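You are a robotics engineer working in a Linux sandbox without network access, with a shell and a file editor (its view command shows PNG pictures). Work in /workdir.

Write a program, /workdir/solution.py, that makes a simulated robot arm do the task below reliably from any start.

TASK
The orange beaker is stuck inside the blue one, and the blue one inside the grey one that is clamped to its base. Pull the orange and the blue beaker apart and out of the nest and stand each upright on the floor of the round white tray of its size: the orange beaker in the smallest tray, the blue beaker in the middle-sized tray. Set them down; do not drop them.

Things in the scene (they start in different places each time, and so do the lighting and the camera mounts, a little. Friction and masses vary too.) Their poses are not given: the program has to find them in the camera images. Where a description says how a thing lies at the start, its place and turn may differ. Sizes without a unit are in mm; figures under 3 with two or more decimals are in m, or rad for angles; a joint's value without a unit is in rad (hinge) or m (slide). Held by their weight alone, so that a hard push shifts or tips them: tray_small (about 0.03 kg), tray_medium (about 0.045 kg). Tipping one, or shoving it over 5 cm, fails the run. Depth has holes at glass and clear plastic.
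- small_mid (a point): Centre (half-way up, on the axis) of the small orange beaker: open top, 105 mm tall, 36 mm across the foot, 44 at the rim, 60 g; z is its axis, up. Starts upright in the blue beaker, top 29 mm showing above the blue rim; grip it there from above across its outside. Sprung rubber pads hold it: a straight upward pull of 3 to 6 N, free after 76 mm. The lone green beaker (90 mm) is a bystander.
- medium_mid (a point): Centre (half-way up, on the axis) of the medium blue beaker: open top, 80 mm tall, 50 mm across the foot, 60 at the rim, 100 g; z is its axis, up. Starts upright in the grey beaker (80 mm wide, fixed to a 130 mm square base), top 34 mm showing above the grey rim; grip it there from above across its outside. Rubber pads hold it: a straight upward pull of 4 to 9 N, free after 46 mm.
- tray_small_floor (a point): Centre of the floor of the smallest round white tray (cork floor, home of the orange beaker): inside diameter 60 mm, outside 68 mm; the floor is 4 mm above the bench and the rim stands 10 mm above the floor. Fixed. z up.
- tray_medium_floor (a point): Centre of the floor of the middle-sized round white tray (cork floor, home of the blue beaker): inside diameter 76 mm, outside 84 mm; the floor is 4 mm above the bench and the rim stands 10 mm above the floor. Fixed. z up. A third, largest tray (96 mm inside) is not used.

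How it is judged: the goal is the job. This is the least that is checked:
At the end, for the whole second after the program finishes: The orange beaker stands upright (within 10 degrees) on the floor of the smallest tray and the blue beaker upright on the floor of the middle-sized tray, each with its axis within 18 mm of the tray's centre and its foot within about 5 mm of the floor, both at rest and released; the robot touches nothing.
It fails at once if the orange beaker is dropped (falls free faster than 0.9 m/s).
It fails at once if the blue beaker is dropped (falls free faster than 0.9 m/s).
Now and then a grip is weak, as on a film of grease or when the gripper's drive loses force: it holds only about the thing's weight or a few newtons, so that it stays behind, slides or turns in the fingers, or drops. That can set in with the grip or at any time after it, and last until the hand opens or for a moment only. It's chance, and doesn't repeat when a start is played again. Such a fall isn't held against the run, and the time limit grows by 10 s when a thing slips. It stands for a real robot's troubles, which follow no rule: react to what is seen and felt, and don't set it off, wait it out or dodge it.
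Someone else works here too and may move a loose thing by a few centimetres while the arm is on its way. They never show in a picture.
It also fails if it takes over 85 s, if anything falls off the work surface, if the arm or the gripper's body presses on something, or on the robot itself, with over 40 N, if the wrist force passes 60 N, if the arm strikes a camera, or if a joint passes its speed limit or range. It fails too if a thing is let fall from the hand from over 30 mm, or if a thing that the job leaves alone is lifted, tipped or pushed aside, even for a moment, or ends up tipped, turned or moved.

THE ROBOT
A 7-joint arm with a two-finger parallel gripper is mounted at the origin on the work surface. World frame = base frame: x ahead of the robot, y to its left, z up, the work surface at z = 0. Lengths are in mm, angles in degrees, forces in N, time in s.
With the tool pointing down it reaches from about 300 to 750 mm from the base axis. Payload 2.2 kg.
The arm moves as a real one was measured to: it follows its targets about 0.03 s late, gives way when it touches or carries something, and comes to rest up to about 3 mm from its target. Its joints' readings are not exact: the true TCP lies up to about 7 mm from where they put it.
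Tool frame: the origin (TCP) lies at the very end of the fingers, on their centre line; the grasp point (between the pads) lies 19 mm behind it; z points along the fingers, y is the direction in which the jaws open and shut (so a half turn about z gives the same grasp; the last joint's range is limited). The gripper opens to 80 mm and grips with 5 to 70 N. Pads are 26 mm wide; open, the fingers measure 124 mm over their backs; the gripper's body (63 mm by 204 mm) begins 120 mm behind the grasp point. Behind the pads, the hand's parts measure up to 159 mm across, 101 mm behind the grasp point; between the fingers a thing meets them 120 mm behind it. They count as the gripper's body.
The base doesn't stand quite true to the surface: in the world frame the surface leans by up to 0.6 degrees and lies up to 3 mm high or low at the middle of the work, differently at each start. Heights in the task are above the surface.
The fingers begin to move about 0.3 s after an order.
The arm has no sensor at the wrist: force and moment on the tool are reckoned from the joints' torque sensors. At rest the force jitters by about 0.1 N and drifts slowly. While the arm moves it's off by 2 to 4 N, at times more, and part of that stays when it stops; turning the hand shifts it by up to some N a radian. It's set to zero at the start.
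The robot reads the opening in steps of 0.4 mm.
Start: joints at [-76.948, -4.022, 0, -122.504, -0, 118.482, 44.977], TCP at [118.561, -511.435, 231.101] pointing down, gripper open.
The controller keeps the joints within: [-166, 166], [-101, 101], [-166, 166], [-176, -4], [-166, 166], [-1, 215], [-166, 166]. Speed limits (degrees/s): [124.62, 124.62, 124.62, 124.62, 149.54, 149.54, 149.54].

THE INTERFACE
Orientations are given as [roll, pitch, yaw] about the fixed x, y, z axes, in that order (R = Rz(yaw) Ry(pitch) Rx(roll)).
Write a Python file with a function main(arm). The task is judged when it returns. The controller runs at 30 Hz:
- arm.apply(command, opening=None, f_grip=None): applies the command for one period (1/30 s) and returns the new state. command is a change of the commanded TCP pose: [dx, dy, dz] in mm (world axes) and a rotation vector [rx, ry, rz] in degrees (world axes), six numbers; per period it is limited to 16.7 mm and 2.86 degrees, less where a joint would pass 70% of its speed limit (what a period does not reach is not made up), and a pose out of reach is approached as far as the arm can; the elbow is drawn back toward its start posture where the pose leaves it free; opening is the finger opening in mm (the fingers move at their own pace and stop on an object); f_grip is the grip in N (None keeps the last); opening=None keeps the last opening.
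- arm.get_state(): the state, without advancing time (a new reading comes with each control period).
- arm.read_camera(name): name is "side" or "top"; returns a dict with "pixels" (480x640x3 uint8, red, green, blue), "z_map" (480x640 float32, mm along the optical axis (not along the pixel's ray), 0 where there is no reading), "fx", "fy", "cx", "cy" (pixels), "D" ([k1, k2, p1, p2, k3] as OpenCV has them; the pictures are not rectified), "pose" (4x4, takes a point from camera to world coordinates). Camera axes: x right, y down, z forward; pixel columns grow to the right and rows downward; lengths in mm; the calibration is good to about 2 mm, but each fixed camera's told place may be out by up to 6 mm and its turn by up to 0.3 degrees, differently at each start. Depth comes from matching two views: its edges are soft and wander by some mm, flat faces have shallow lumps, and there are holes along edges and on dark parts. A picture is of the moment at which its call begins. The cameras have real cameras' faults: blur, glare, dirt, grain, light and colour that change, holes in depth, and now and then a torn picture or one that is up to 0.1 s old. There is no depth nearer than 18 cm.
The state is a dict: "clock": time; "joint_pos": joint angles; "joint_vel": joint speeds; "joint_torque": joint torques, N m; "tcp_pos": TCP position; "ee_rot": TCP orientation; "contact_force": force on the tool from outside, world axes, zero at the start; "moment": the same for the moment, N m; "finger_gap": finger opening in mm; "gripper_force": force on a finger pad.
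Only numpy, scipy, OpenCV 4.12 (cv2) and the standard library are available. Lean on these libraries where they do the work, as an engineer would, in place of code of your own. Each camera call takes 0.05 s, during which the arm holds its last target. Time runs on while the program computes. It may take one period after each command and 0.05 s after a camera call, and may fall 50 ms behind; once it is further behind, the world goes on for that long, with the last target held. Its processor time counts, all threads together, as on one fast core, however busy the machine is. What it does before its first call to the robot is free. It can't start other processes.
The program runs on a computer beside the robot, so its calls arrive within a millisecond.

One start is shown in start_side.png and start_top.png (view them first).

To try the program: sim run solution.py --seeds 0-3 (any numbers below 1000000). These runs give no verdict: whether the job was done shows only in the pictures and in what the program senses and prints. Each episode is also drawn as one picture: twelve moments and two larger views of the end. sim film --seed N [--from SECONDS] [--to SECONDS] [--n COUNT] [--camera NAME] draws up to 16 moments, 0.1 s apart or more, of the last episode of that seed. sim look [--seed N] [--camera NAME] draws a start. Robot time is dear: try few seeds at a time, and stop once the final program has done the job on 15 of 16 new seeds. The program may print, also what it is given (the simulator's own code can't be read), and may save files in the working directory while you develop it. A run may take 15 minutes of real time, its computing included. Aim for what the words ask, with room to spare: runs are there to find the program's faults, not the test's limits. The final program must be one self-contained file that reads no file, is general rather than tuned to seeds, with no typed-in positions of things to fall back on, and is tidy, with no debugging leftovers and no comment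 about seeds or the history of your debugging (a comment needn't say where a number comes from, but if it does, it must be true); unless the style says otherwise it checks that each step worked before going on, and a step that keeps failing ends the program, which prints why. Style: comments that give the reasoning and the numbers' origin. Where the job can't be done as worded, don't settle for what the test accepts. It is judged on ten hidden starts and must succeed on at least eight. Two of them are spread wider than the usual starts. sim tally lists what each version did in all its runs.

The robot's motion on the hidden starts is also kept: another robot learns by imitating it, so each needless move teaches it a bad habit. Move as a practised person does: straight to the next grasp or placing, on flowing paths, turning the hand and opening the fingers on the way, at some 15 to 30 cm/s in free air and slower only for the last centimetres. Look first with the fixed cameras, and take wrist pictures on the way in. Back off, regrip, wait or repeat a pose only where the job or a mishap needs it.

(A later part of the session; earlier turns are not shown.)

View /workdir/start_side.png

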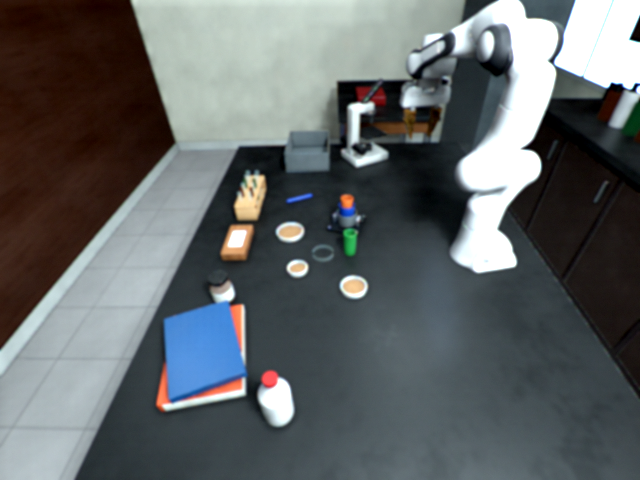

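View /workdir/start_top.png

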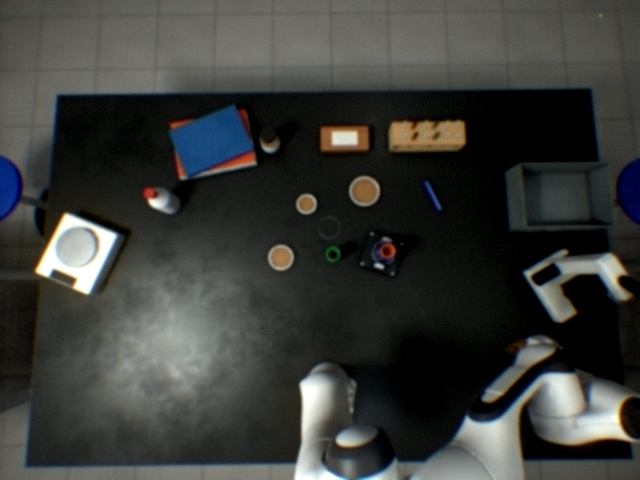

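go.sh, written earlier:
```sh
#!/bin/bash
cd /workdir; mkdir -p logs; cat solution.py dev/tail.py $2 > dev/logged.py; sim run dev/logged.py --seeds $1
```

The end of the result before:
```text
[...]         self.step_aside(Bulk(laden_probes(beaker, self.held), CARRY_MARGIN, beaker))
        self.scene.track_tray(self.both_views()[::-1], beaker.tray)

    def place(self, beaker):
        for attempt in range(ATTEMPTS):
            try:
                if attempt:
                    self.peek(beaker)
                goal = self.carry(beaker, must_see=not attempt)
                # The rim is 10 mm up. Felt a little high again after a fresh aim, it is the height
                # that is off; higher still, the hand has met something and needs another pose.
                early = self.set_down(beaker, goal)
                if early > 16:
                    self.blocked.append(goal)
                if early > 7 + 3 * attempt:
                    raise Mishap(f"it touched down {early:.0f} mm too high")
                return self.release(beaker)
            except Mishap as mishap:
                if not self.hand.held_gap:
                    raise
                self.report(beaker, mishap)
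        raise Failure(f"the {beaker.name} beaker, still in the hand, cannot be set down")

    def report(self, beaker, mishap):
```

```bash
cd /workdir && cat > /tmp/e.py <<'E'
import sys;sys.path.insert(0,'dev')
from ed import edit
edit(("""        foot, gate = scene.beakers[beaker].pos, TRAY_HEIGHT - TRAY_FLOOR + GATE
        stuck = scene.outer_rim(beaker) - foot[2] if scene.is_nested(beaker, foot) else 0
        start = Pose(hand.lead.pos + (stuck + CARRY_MARGIN) * UP, hand.lead.rot)
""","""        (pos, rot), gate = hand.lead, TRAY_HEIGHT - TRAY_FLOOR + GATE
        foot = pos + self.offset + rot @ self.held.pos
        free = scene.outer_rim(beaker) if scene.is_nested(beaker, foot) else scene.floor(beaker)[2]
        start = Pose(pos + max(0, free + CARRY_MARGIN - foot[2]) * UP, rot)
"""),
("""                    rot if bulk.load else swing @ stand_up(-rot[:, 2]) @ rot @ unwind)""",
"""                    swing @ (rot if bulk.load else stand_up(-rot[:, 2]) @ rot @ unwind))"""),
("""                if attempt:
                    self.peek(beaker)
""","""                # The top camera's word stands in for the side camera's on every retry.
                if attempt:
                    self.peek(beaker)
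"""))
E
python /tmp/e.py
cat > dev/d3.py <<'E'

# test only: first orange placing is 24 mm off, and released whatever is felt
_pl=Job.placing;_sd=Job.set_down;_O=dict(on=True)
def _placing(self,beaker,held,rot):
    p=_pl(self,beaker,held,rot)
    return Pose(p.pos+np.array([24,-4,0])*_O['on'],p.rot)
def _set(self,b,g):
    r=_sd(self,b,g)
    if _O['on']: _O['on']=False;return 0
    return r
Job.placing=_placing;Job.set_down=_set
E
mv logs/* old/; dev/go.sh 102 dev/d3.py;  f=$(ls logs/*.pkl); python dev/rep.py ${f%.pkl} | grep -v '#'
```

```text
seed 102: ran (36.88 s, 1.62 s of it while the program computed)
  peaks (forces smoothed over 0.04 s; joint_speed as a share of its limit): {'wrist_N': 9.76, 'joint_speed': 0.51}; upsets: ['tray_small was moved 26 mm at 5.2 s']
  printed:
    6.0 s, orange beaker: the side camera cannot tell whether the tray is still there.
    11.8 s, orange beaker: the beaker is not seen standing in its tray.
    Done: each beaker was seen standing in its tray.
    logs/r_1799227732622646279 end 35.5833
seed 102 drawn, picture: /workdir/pics/film_49_102.png
1 run
logs/r_1799227732622646279
0.36 pick in 
2.06 sight out [[   0.7   -6.7   11.7] [ 395.9 -362.6   22.5]]
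3.56 grip out (40.19800000000001, 34.99994659345248, array([1.9, 1.3, 2.8]), array([ 0.7, -6.7, 11.7]))
3.56 carry in 
6.06 sight out [[   0.7   -9.6   10.5] [  -2.6   -0.4   89.6] [  -2.6    0.7  -15.4] [ 679.  -210.6    3.6]]
8.56 carry in 
10.76 sight out [[   0.   -10.     9.8] [  -2.5   -0.6   89.4] [  -2.5    0.   -15.6] [ 653.8 -201.8    3.6]]
11.32 set_down out (array([-0.1, -1.2,  6.5]), np.float64(6.491754321943574))
11.32 release in 
11.84 recover in 
15.39 search out (array([ 642.1, -191.2,   26.4]), array([-0.9,  0.4,  0. ]))
15.64 search out (array([ 544.5, -145.3,   27.2]), array([ 0.9, -0.4,  0. ]))
15.90 search out (array([ 641.7, -189.6,   34.1]), array([-0.9,  0.4, -0.1]))
16.15 search out (array([ 544.7, -144.9,   26.8]), array([ 0.9, -0.4,  0. ]))
16.40 search out (array([ 640.5, -190.4,   26.5]), array([-0.9,  0.4,  0. ]))
16.66 search out (array([ 640.8, -190.6,   27.5]), array([-0.9,  0.4,  0. ]))
16.71 pick in 
19.00 sight out [[   0.4   -6.3    9.6] [ 642.5 -187.1   30.1]]
20.37 grip out (38.208000000000006, 34.72929198585916, array([-0.1,  0.2,  0.2]), array([ 0.4, -6.3,  9.6]))
20.37 carry in 
23.24 sight out [[  -1.7  -13.4    8.1] [  72.5   -1.9   34.7] [ -22.9    0.7   -8.9] [ 656.5 -203.7    3.6]]
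23.96 sight out [[  -1.9  -14.3    5.6] [  69.2   -5.    16.1] [ -33.8    3.4   -2.2] [ 657.  -204.8    3.6]]
24.77 sight out [[  -3.7  -16.1    7.9] [  64.5   -5.    20.2] [ -38.5    3.5    1.3] [ 655.8 -203.     3.6]]
26.11 set_down out (array([ 1.3,  1.7, -2.5]), np.float64(-2.52943428732344))
26.11 release in 
26.62 pick in 
28.86 sight out [[   0.9   -7.5   10.9] [ 397.4 -362.7   17.8]]
30.19 grip out (56.118, 34.999942147987895, array([2.9, 1.2, 0.9]), array([ 0.9, -7.5, 10.9]))
30.19 carry in 
33.47 sight out [[  4.1  -8.8  10.5] [ -1.2  -1.4  56.1] [ -1.9   1.9 -23.8] [385.2 211.9   4. ]]
34.13 set_down out (array([-0.1, -0.6,  2. ]), np.float64(2.0322369451155495))
34.13 release in
```

```bash
cd /workdir && cat > /tmp/e.py <<'E'
import sys;sys.path.insert(0,'dev')
from ed import edit
edit(("""        scene.note_obstacles(views, self.seen_hand())
""","""        # A beaker that has strayed must not be mapped as a bystander.
        if not any(scene.shows_gone(views, other) for other in scene.beakers):
            scene.note_obstacles(views, self.seen_hand())
"""),
("""                # The rim is 10 mm up. Felt a little high again after a fresh aim, it is the height
                # that is off; higher still, the hand has met something and needs another pose.
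""","""                # Over half-way up to the rim (10 mm), it is the rim. Felt a little high again after a
                # fresh aim, the height is off; far higher, the hand has met something.
"""),
("if early > 16:","if early > 14:"),("if early > 7 + 3 * attempt:","if early > 5 + 3 * attempt:"),
('''        """The pose of a fallen beaker, once two looks agree, for it may still be rolling."""
''','''        """The pose of a fallen beaker, once three looks in a row agree.

        It may still be rolling, and in bad light one look can mistake its foot for its rim.
        """
'''),
("        last, misses = None, 0\n","        poses, misses = deque(maxlen=3), 0\n"),
("""            if pose and last and length(pose.pos - last.pos) < 3:
                self.scene.track_tray(views, beaker.tray)
                return pose
            last, misses = pose, misses + (not pose)
            if not pose and misses in (3, 6):
                self.step_aside(bulk)
""","""            if not pose:
                misses += 1
                if misses in (3, 6):
                    self.step_aside(bulk)
                continue
            poses.append(pose)
            if len(poses) == 3 and all(length(pose.pos - other.pos) < 5 for other in poses):
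                self.scene.track_tray(views, beaker.tray)
                return pose
"""),
("            if score > 0.45:\n","            if score > 0.4:\n"),
)
E
python /tmp/e.py; awk 'length>105{print FNR": "$0}' solution.py; sim run solution.py --seeds 102,104-106
```

```text
seed 102: ran (21.93 s, 0.3 s of it while the program computed)
  peaks (forces smoothed over 0.04 s; joint_speed as a share of its limit): {'wrist_N': 8.26, 'joint_speed': 0.37}; upsets: ['tray_small was moved 26 mm at 5.2 s']
  printed:
    6.0 s, orange beaker: the side camera cannot tell whether the tray is still there.
    Done: each beaker was seen standing in its tray.
seed 104: ran (17.88 s, 0.38 s of it while the program computed)
  peaks (forces smoothed over 0.04 s; joint_speed as a share of its limit): {'wrist_N': 7.42, 'joint_speed': 0.51}
  printed:
    Done: each beaker was seen standing in its tray.
seed 105: ran (18.75 s, 0.32 s of it while the program computed)
  peaks (forces smoothed over 0.04 s; joint_speed as a share of its limit): {'wrist_N': 7.29, 'joint_speed': 0.28}; upsets: ['tray_small was moved 29 mm at 6.4 s']
  printed:
    Done: each beaker was seen standing in its tray.
seed 106: ran (18.03 s, 0.33 s of it while the program computed)
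  peaks (forces smoothed over 0.04 s; joint_speed as a share of its limit): {'wrist_N': 9.22, 'joint_speed': 0.53}
  printed:
    Done: each beaker was seen standing in its tray.
seed 102 drawn, picture: /workdir/pics/film_53_102.png
seed 104 drawn, picture: /workdir/pics/film_53_104.png
seed 105 drawn, picture: /workdir/pics/film_53_105.png
seed 106 drawn, picture: /workdir/pics/film_53_106.png
4 run
```

```bash
cd /workdir && cat > dev/endpics.py <<'E'
import sys,cv2,numpy as np
T=[]
for f in sys.argv[1:]:
    im=cv2.imread(f);a=im[800:1000,180:460];b=im[790:1010,770:1010]
    a=cv2.resize(a,(560,400),interpolation=cv2.INTER_CUBIC);b=cv2.resize(b,(436,400),interpolation=cv2.INTER_CUBIC)
    t=np.hstack([a,b]);cv2.putText(t,f.split('_')[-1],(4,22),0,.8,(0,255,255),2);T.append(t)
if len(T)%2:T.append(T[0]*0)
cv2.imwrite('pics/a.png',np.vstack([np.hstack(T[i:i+2]) for i in range(0,len(T),2)]))
E
python dev/endpics.py pics/film_53_*.png pics/film_47_10[013].png; sim film --seed 105 --from 5.5 --to 10 --n 16
```

View /workdir/pics/a.png

```text
picture: /workdir/pics/part_2_105.png
```

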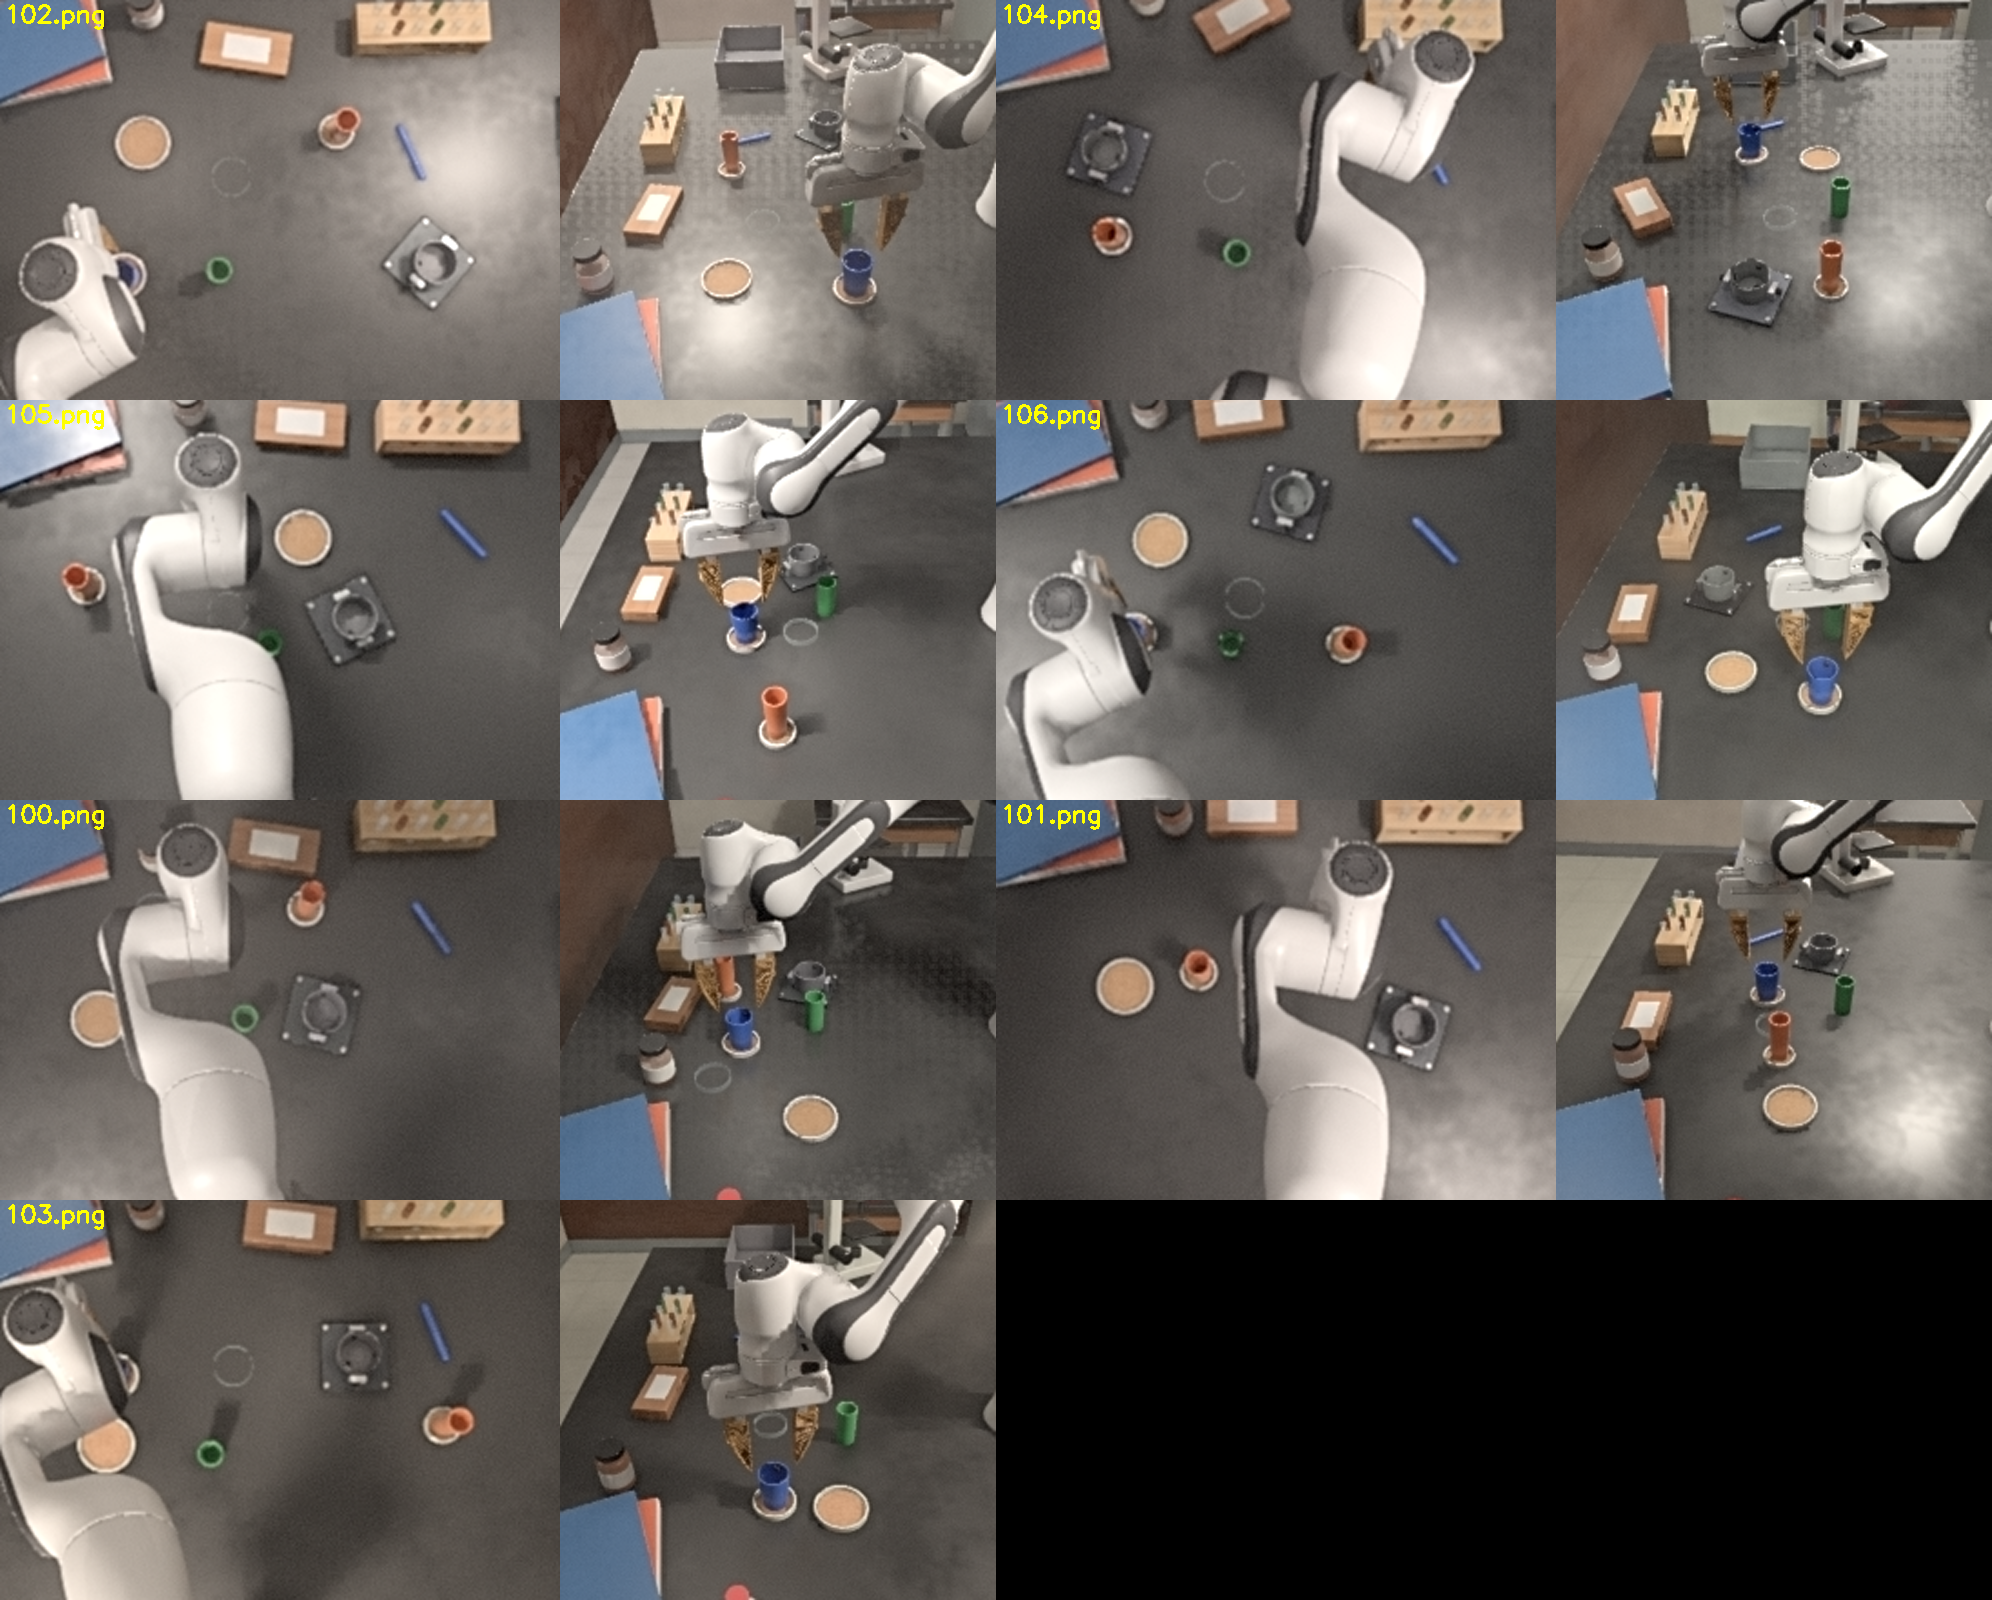

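```bash
cd /workdir && sim run solution.py --seeds 107-112
```

```text
seed 107: ran (17.89 s, 0.39 s of it while the program computed)
  peaks (forces smoothed over 0.04 s; joint_speed as a share of its limit): {'wrist_N': 9.18, 'joint_speed': 0.35}
  printed:
    Done: each beaker was seen standing in its tray.
seed 108: ran (17.64 s, 0.38 s of it while the program computed)
  peaks (forces smoothed over 0.04 s; joint_speed as a share of its limit): {'wrist_N': 8.25, 'joint_speed': 0.41}; upsets: ['tray_small was moved 27 mm at 2.7 s']
  printed:
    Done: each beaker was seen standing in its tray.
seed 109: ran (18.22 s, 0.33 s of it while the program computed)
  peaks (forces smoothed over 0.04 s; joint_speed as a share of its limit): {'wrist_N': 7.45, 'joint_speed': 0.26}
  printed:
    Done: each beaker was seen standing in its tray.
seed 110: ran (17.89 s, 0.36 s of it while the program computed)
  peaks (forces smoothed over 0.04 s; joint_speed as a share of its limit): {'wrist_N': 7.66, 'joint_speed': 0.3}
  printed:
    Done: each beaker was seen standing in its tray.
seed 111: ran (19.48 s, 0.28 s of it while the program computed)
  peaks (forces smoothed over 0.04 s; joint_speed as a share of its limit): {'wrist_N': 6.81, 'joint_speed': 0.41}
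  printed:
    Done: each beaker was seen standing in its tray.
seed 112: ran (18.93 s, 0.33 s of it while the program computed)
  peaks (forces smoothed over 0.04 s; joint_speed as a share of its limit): {'wrist_N': 7.96, 'joint_speed': 0.41}
  printed:
    Done: each beaker was seen standing in its tray.
seed 107 drawn, picture: /workdir/pics/film_59_107.png
seed 108 drawn, picture: /workdir/pics/film_59_108.png
seed 109 drawn, picture: /workdir/pics/film_59_109.png
seed 110 drawn, picture: /workdir/pics/film_59_110.png
seed 111 drawn, picture: /workdir/pics/film_59_111.png
seed 112 drawn, picture: /workdir/pics/film_59_112.png
6 run
```

```bash
cd /workdir && python dev/endpics.py pics/film_59_*.png
```

View /workdir/pics/a.png

View /workdir/pics/part_2_105.png

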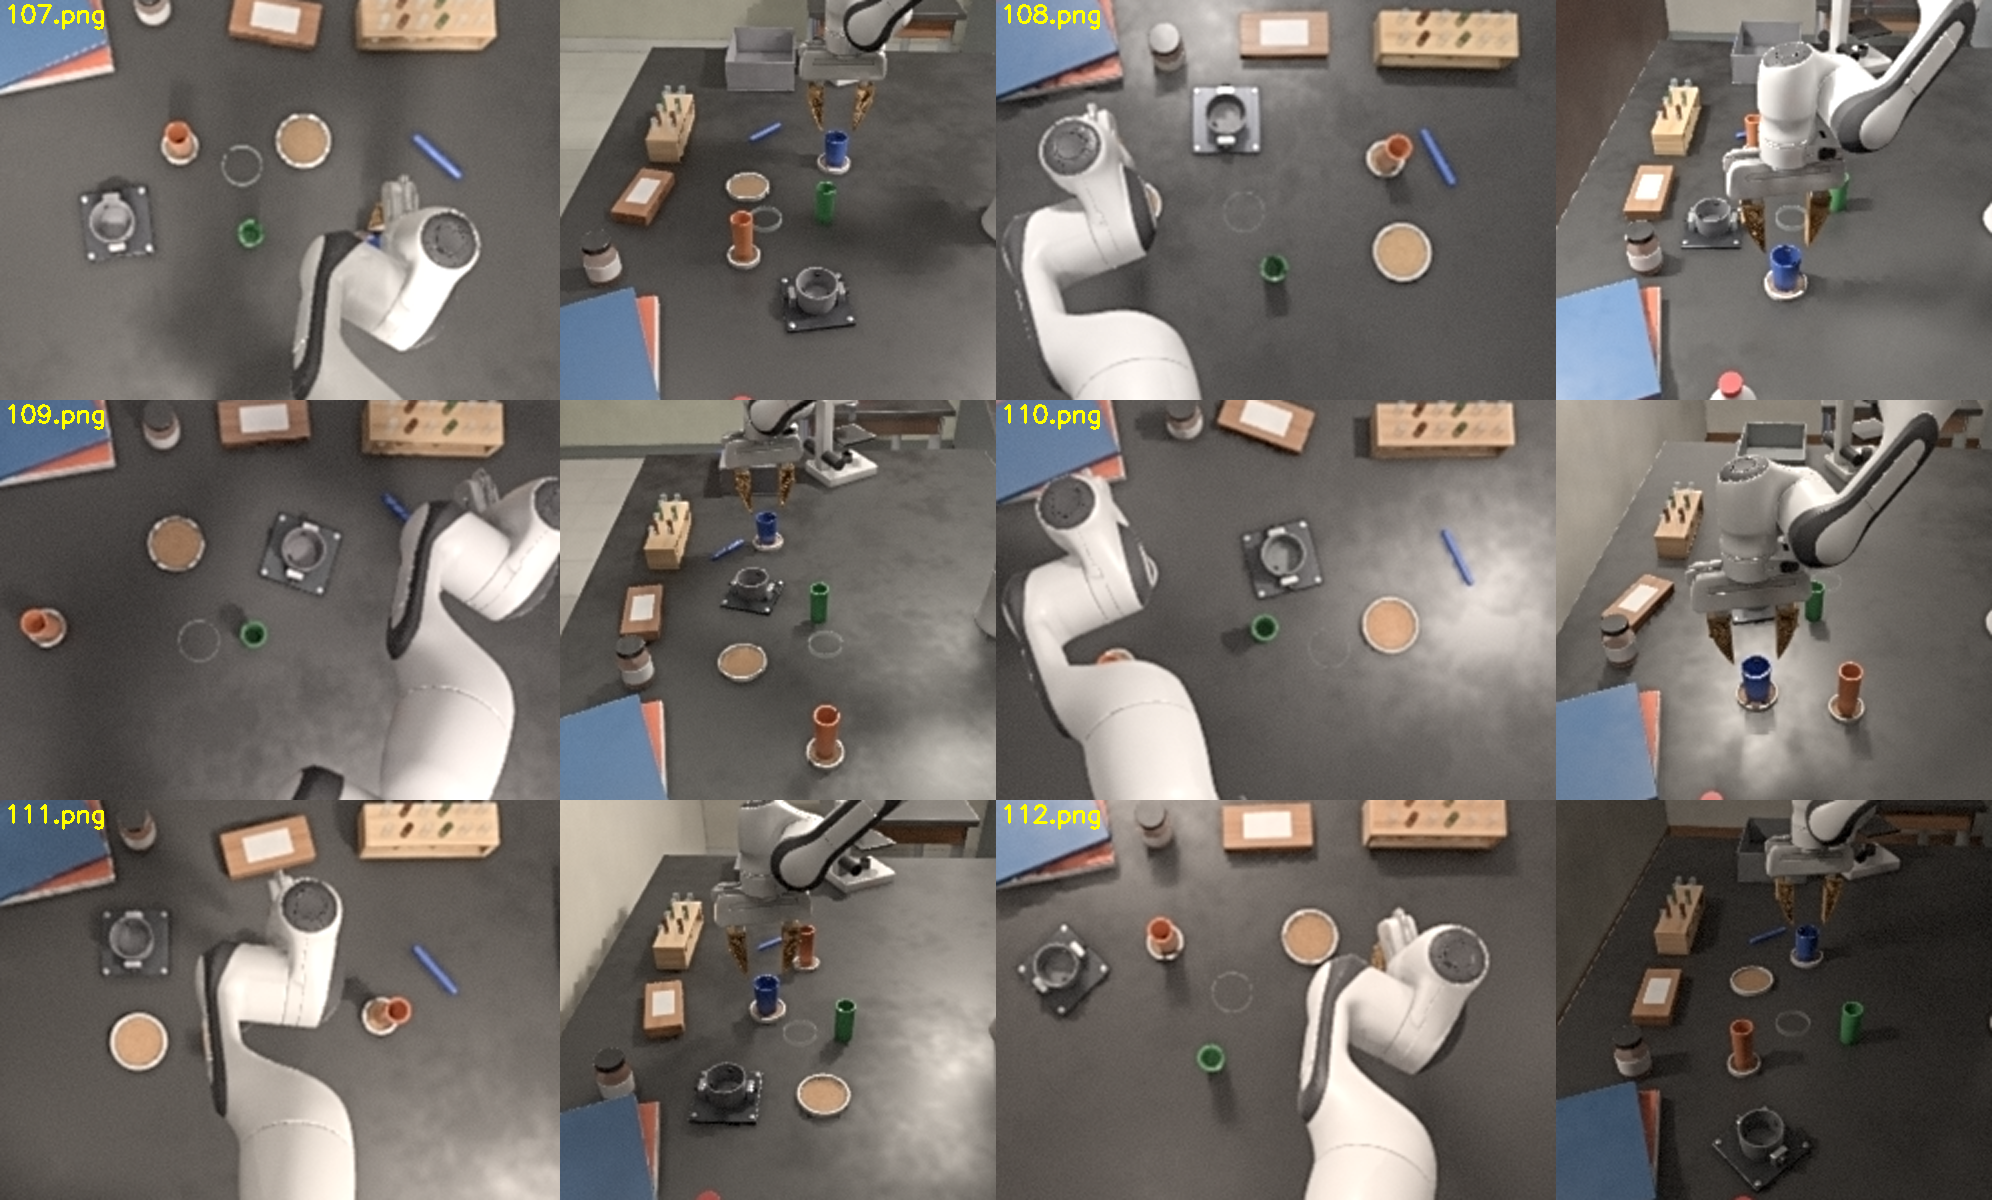

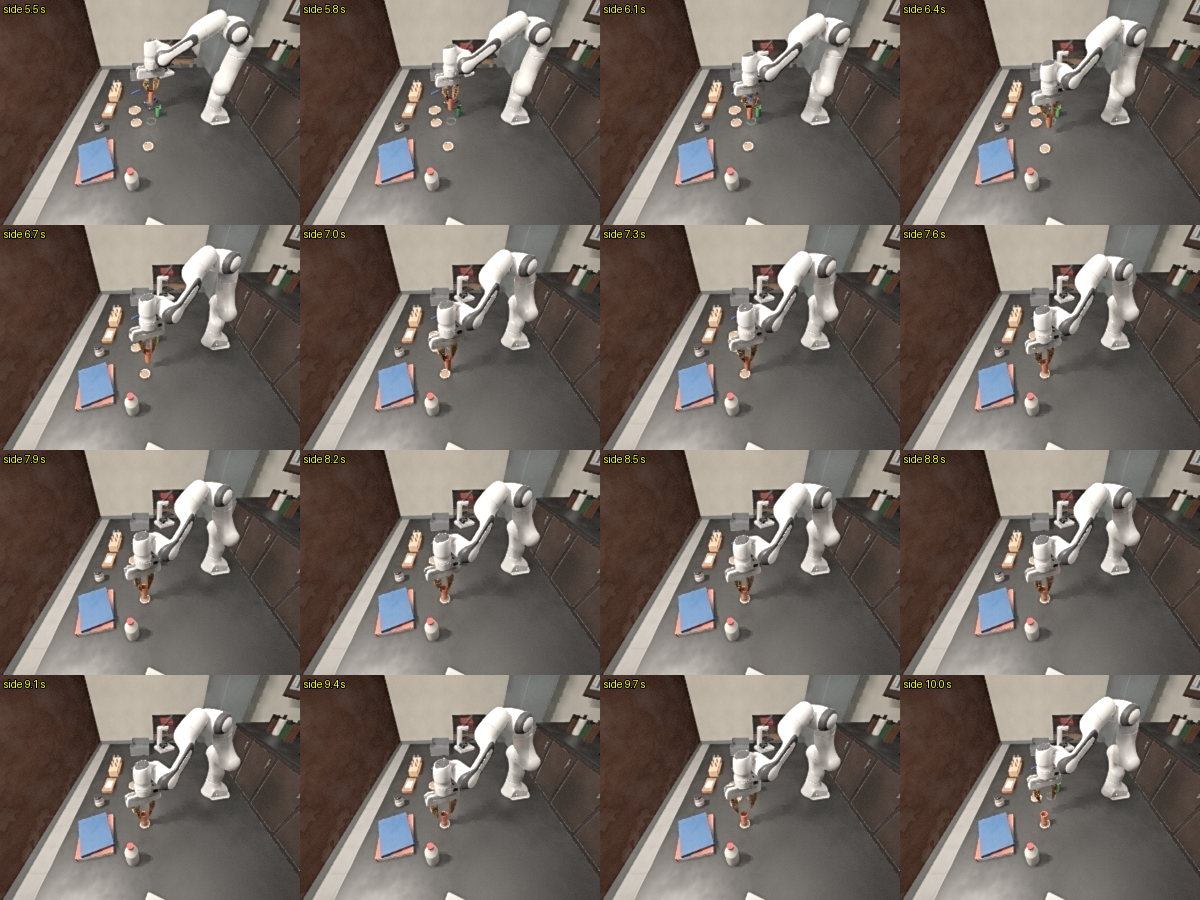

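```bash
cd /workdir && sim run solution.py --seeds 113-119
```

```text
seed 113: ran (22.14 s, 0.42 s of it while the program computed)
  peaks (forces smoothed over 0.04 s; joint_speed as a share of its limit): {'wrist_N': 9.02, 'joint_speed': 0.34}
  printed:
    Done: each beaker was seen standing in its tray.
seed 114: ran (16.75 s, 0.35 s of it while the program computed)
  peaks (forces smoothed over 0.04 s; joint_speed as a share of its limit): {'wrist_N': 7.78, 'joint_speed': 0.47}
  printed:
    Done: each beaker was seen standing in its tray.
seed 115: ran (17.86 s, 0.39 s of it while the program computed)
  peaks (forces smoothed over 0.04 s; joint_speed as a share of its limit): {'wrist_N': 6.67, 'joint_speed': 0.33}
  printed:
    Done: each beaker was seen standing in its tray.
seed 116: ran (17.71 s, 0.31 s of it while the program computed)
  peaks (forces smoothed over 0.04 s; joint_speed as a share of its limit): {'wrist_N': 8.0, 'joint_speed': 0.31}
  printed:
    Done: each beaker was seen standing in its tray.
seed 117: ran (16.25 s, 0.32 s of it while the program computed)
  peaks (forces smoothed over 0.04 s; joint_speed as a share of its limit): {'wrist_N': 9.23, 'joint_speed': 0.23}; upsets: ['tray_small was moved 29 mm at 2.5 s']
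  printed:
    Done: each beaker was seen standing in its tray.
seed 118: ran (18.42 s, 0.36 s of it while the program computed)
  peaks (forces smoothed over 0.04 s; joint_speed as a share of its limit): {'wrist_N': 7.52, 'joint_speed': 0.37}; upsets: ['tray_small was moved 15 mm at 3.5 s']
  printed:
    Done: each beaker was seen standing in its tray.
seed 119: ran (17.48 s, 0.3 s of it while the program computed)
  peaks (forces smoothed over 0.04 s; joint_speed as a share of its limit): {'wrist_N': 8.72, 'joint_speed': 0.39}; upsets: ['tray_small was moved 27 mm at 6.2 s']
  printed:
    Done: each beaker was seen standing in its tray.
seed 113 drawn, picture: /workdir/pics/film_66_113.png
seed 114 drawn, picture: /workdir/pics/film_66_114.png
seed 115 drawn, picture: /workdir/pics/film_66_115.png
seed 116 drawn, picture: /workdir/pics/film_66_116.png
seed 117 drawn, picture: /workdir/pics/film_66_117.png
seed 118 drawn, picture: /workdir/pics/film_66_118.png
seed 119 drawn, picture: /workdir/pics/film_66_119.png
7 run
```

```bash
cd /workdir && python dev/endpics.py pics/film_66_*.png; sim tally | tail -7; grep -niE "seed|debug|print\(|open\(" solution.py; wc -l solution.py
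```

View /workdir/pics/a.png

View /workdir/pics/film_66_113.png

```text
version 14, dev/logged.py: 2 runs, on seeds 14-15; peak wrist force 8 N, highest fall 64 mm, largest shift of a thing to be left alone 0 mm
version 15, dev/logged.py: 2 runs, on seeds 16-17; peak wrist force 36 N, highest fall 106 mm, largest shift of a thing to be left alone 10 mm
version 16, dev/logged.py: 2 runs, on seeds 17-18; peak wrist force 13 N, highest fall 100 mm, largest shift of a thing to be left alone 0 mm
version 17, solution.py: 4 runs, on seeds 100-103; peak wrist force 9 N, highest fall 3 mm, largest shift of a thing to be left alone 0 mm
version 18, dev/logged.py: 1 runs, on seeds 102; peak wrist force 8 N, highest fall 0 mm, largest shift of a thing to be left alone 0 mm
version 19, dev/logged.py: 1 runs, on seeds 102; peak wrist force 10 N, highest fall 4 mm, largest shift of a thing to be left alone 0 mm
version 20, solution.py as it stands: 17 runs, on seeds 102,104-119; peak wrist force 9 N, highest fall 0 mm, largest shift of a thing to be left alone 0 mm
1184:        print(f"{self.hand.state['clock']:.1f} s, {beaker.name} beaker: {mishap}.")
1271:        print(f"Stopped: {why}.")
1273:        print("Done: each beaker was seen standing in its tray.")
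1273 solution.py
```

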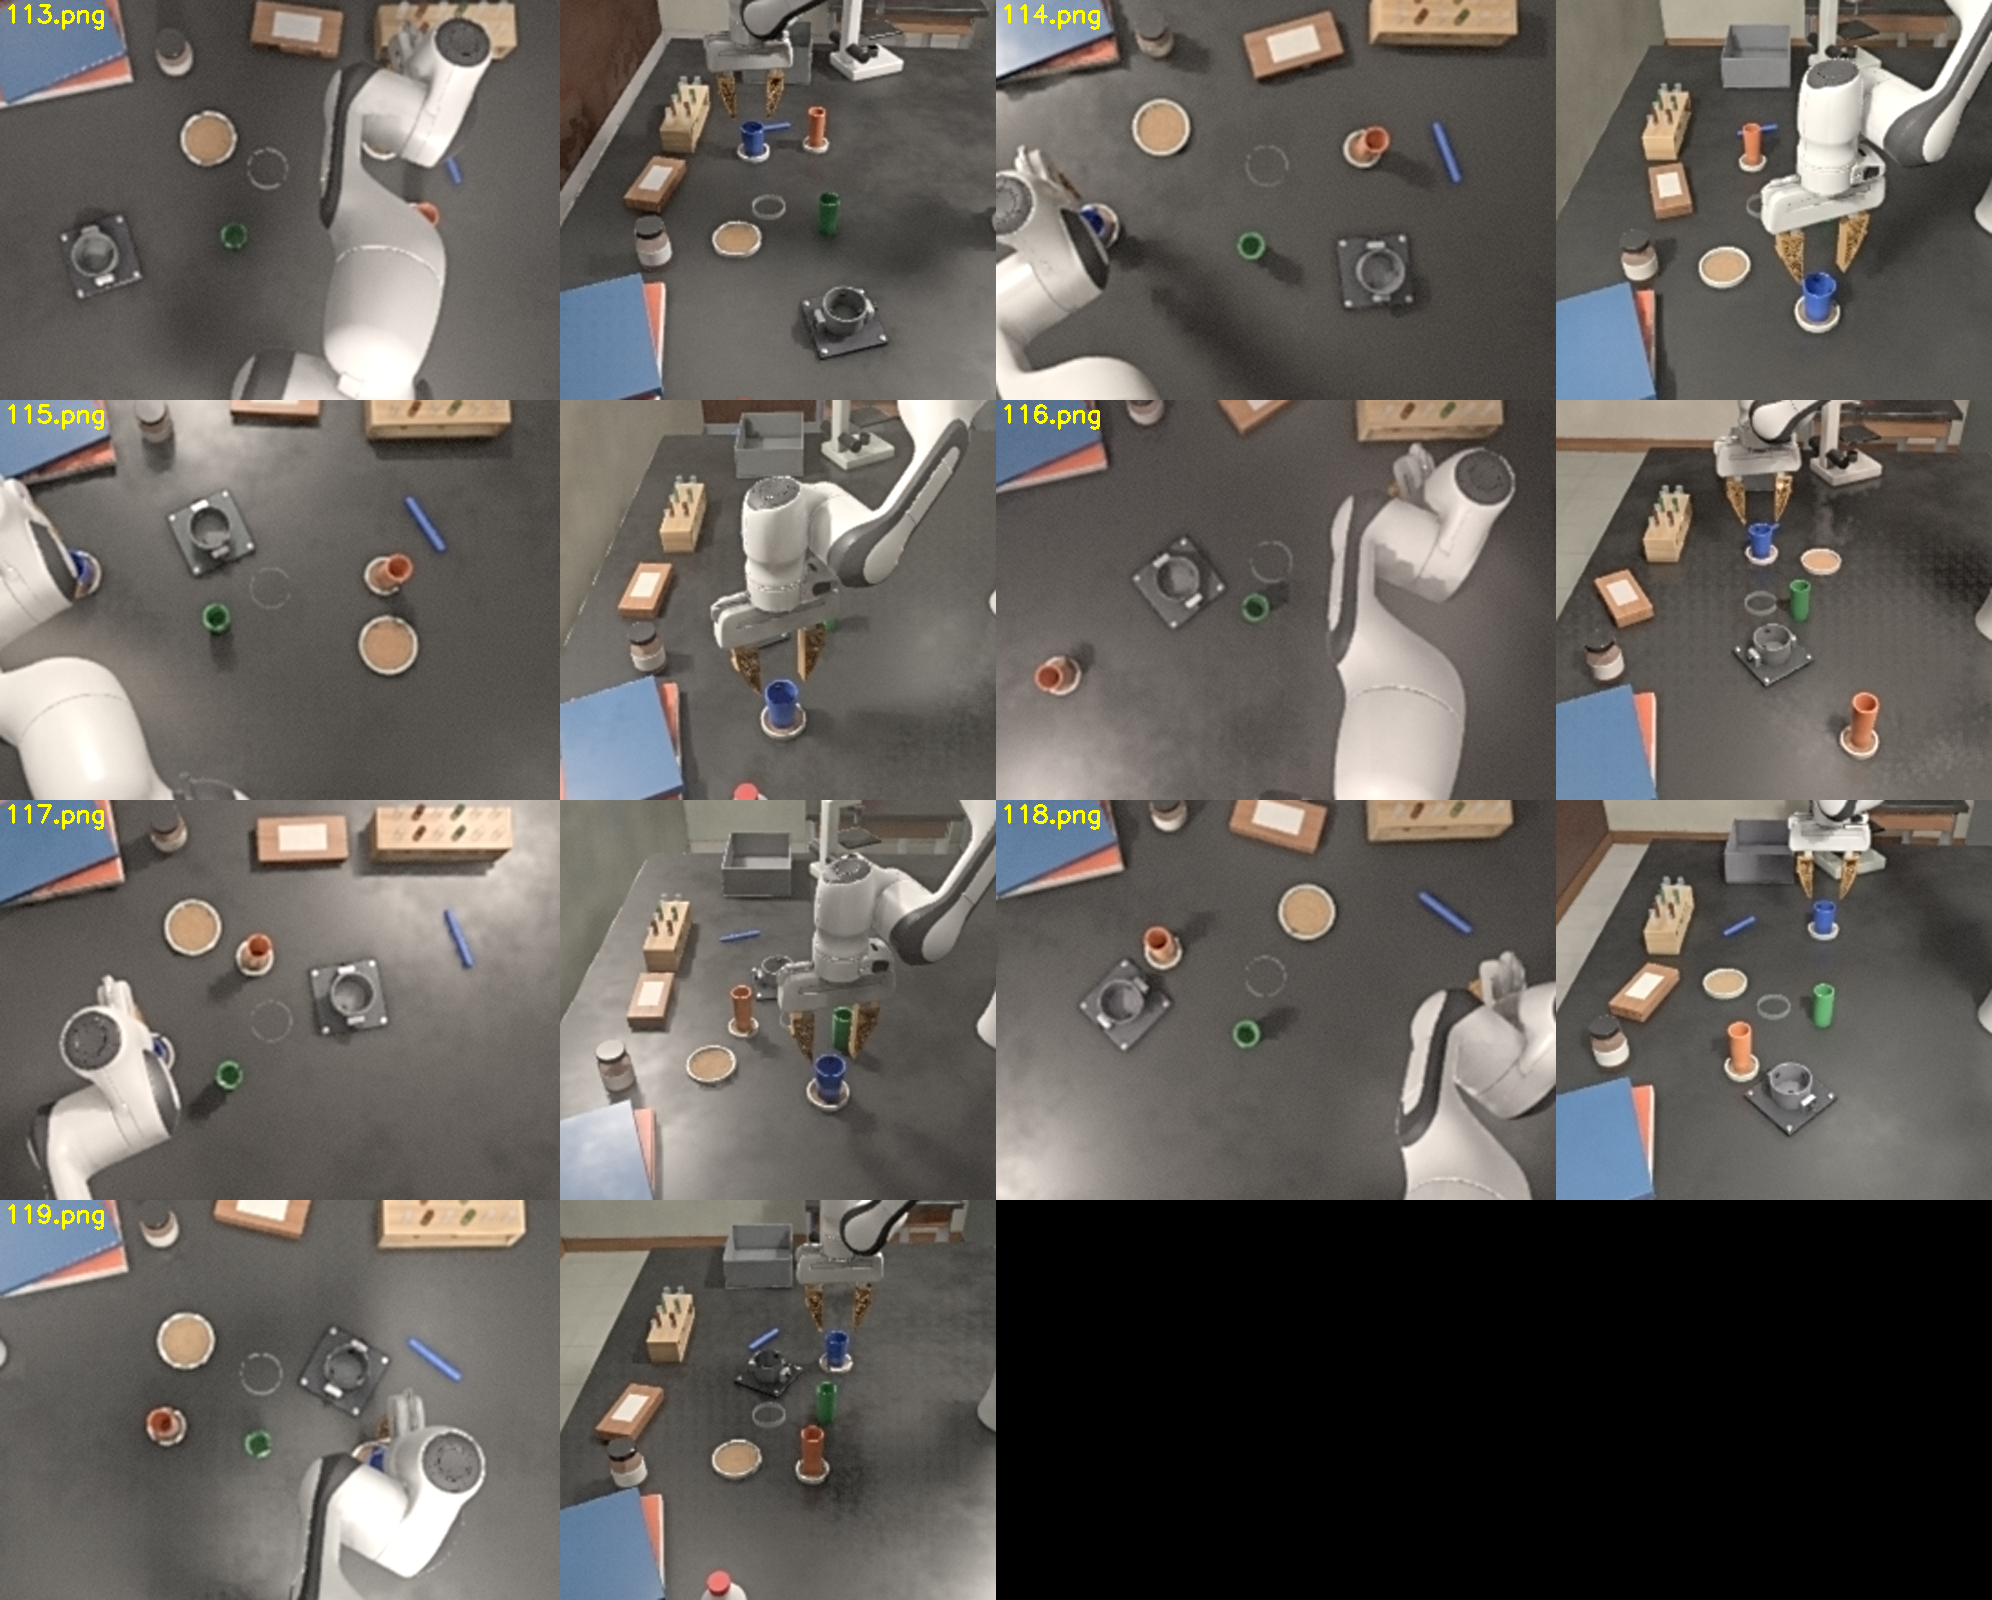

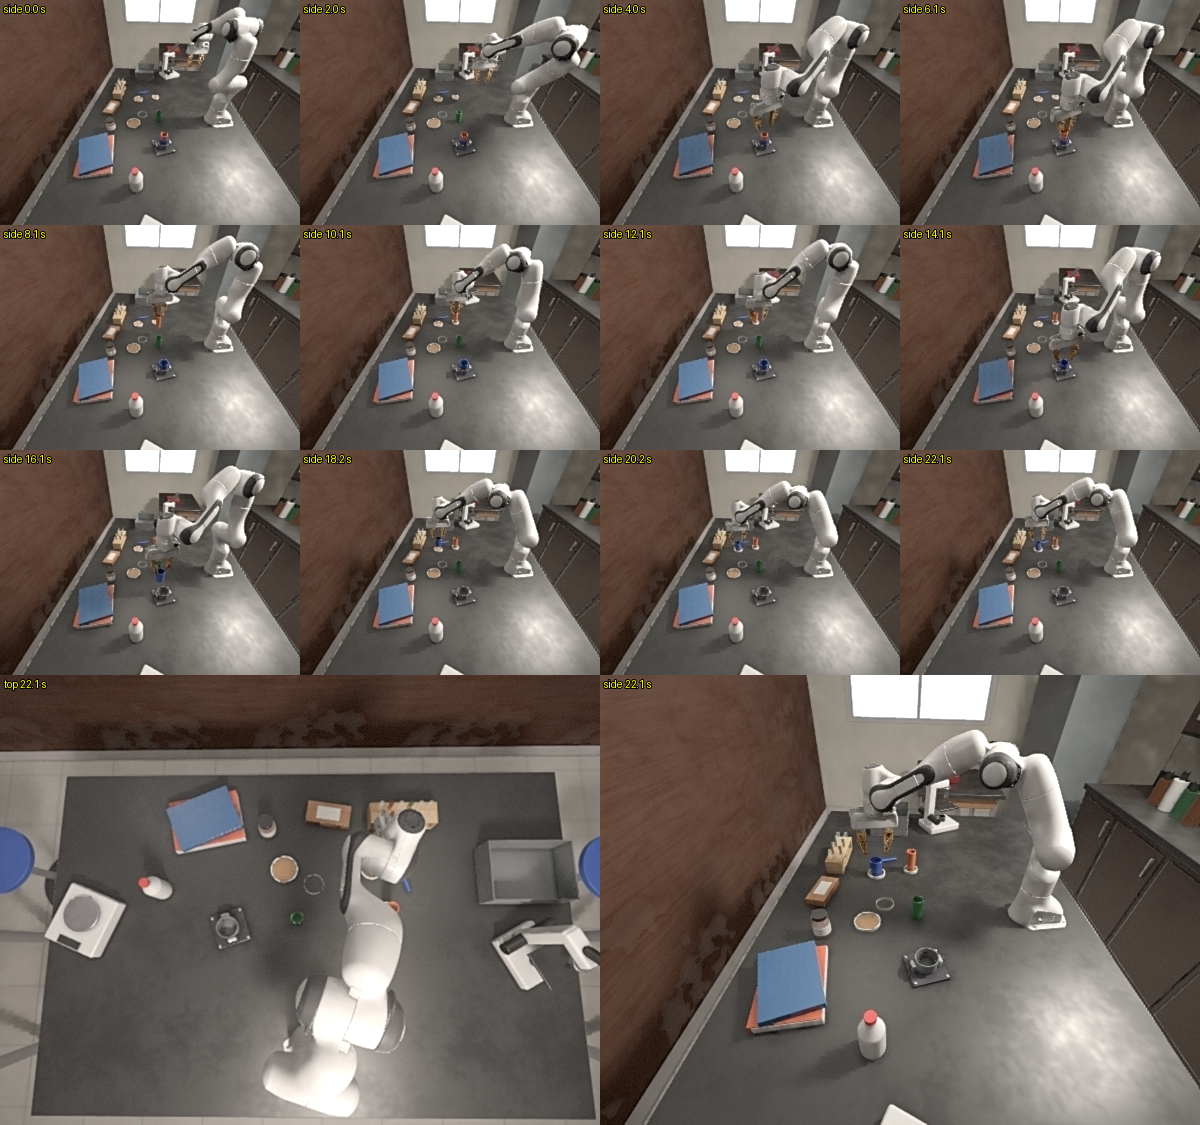

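```bash
cd /workdir && cat > dev/t19.py <<'E'
import sys,glob;sys.path.insert(0,'.');sys.path.insert(0,'dev')
from solution import *
from rep import load
np.set_printoptions(precision=1,suppress=True)
class A:
    def __init__(s,P):s.P=P;s.st=P[0][1];s.i={'top':0,'side':0};s.pool={n:[p[2] for p in P[:2] if p[0]==n] for n in s.i}
    def get_state(s):return s.st
    def apply(s,c,opening=None,f_grip=None):return s.st
    def read_camera(s,n):s.i[n]+=1;return s.pool[n][(s.i[n]-1)%len(s.pool[n])]
for n,b in ((glob.glob('logs/*.pkl')[0][:-4],ORANGE),('old/r_1799227361551493168',ORANGE),('old/r_1799227132527935238',BLUE)):
    L=load(n);a=A(L['pics']);j=Job(a);ev=[e for e in L['ev'] if e[1]=='search' and e[2]=='out']
    ps=[p for p in L['pics'] if ev[0][0]-.45<p[1]['clock']<ev[-1][0]];a.st=ps[0][1];a.pool={k:[p[2] for p in ps if p[0]==k] for k in a.i}
    j.hand.state=a.st;j.hand.command=j.hand.pose;j.hand.freeze()
    if b is BLUE:j.scene.beakers[ORANGE]=Pose(j.scene.floor(ORANGE),UPRIGHT)
    print(b.name,'home?',j.recover(b),j.scene.beakers[b].pos,j.scene.beakers[b].rot[:,2],'| run had',ev[-1][3],'looks',a.i)
E
python dev/t19.py
```

```text
orange home? False [ 642.1 -191.2   26.4] [-0.9  0.4  0. ] | run had (array([ 640.8, -190.6,   27.5]), array([-0.9,  0.4,  0. ])) looks {'top': 7, 'side': 7}
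orange home? False [430.9 213.6  17.7] [-1.  -0.1  0. ] | run had (array([430.2, 213.5,  17.8]), array([-1. , -0.1,  0. ])) looks {'top': 6, 'side': 6}
blue home? False [432.5 -75.    3.9] [-0. -0.  1.] | run had (array([432.5, -75. ,   3.9]), array([-0., -0.,  1.])) looks {'top': 6, 'side': 6}
```

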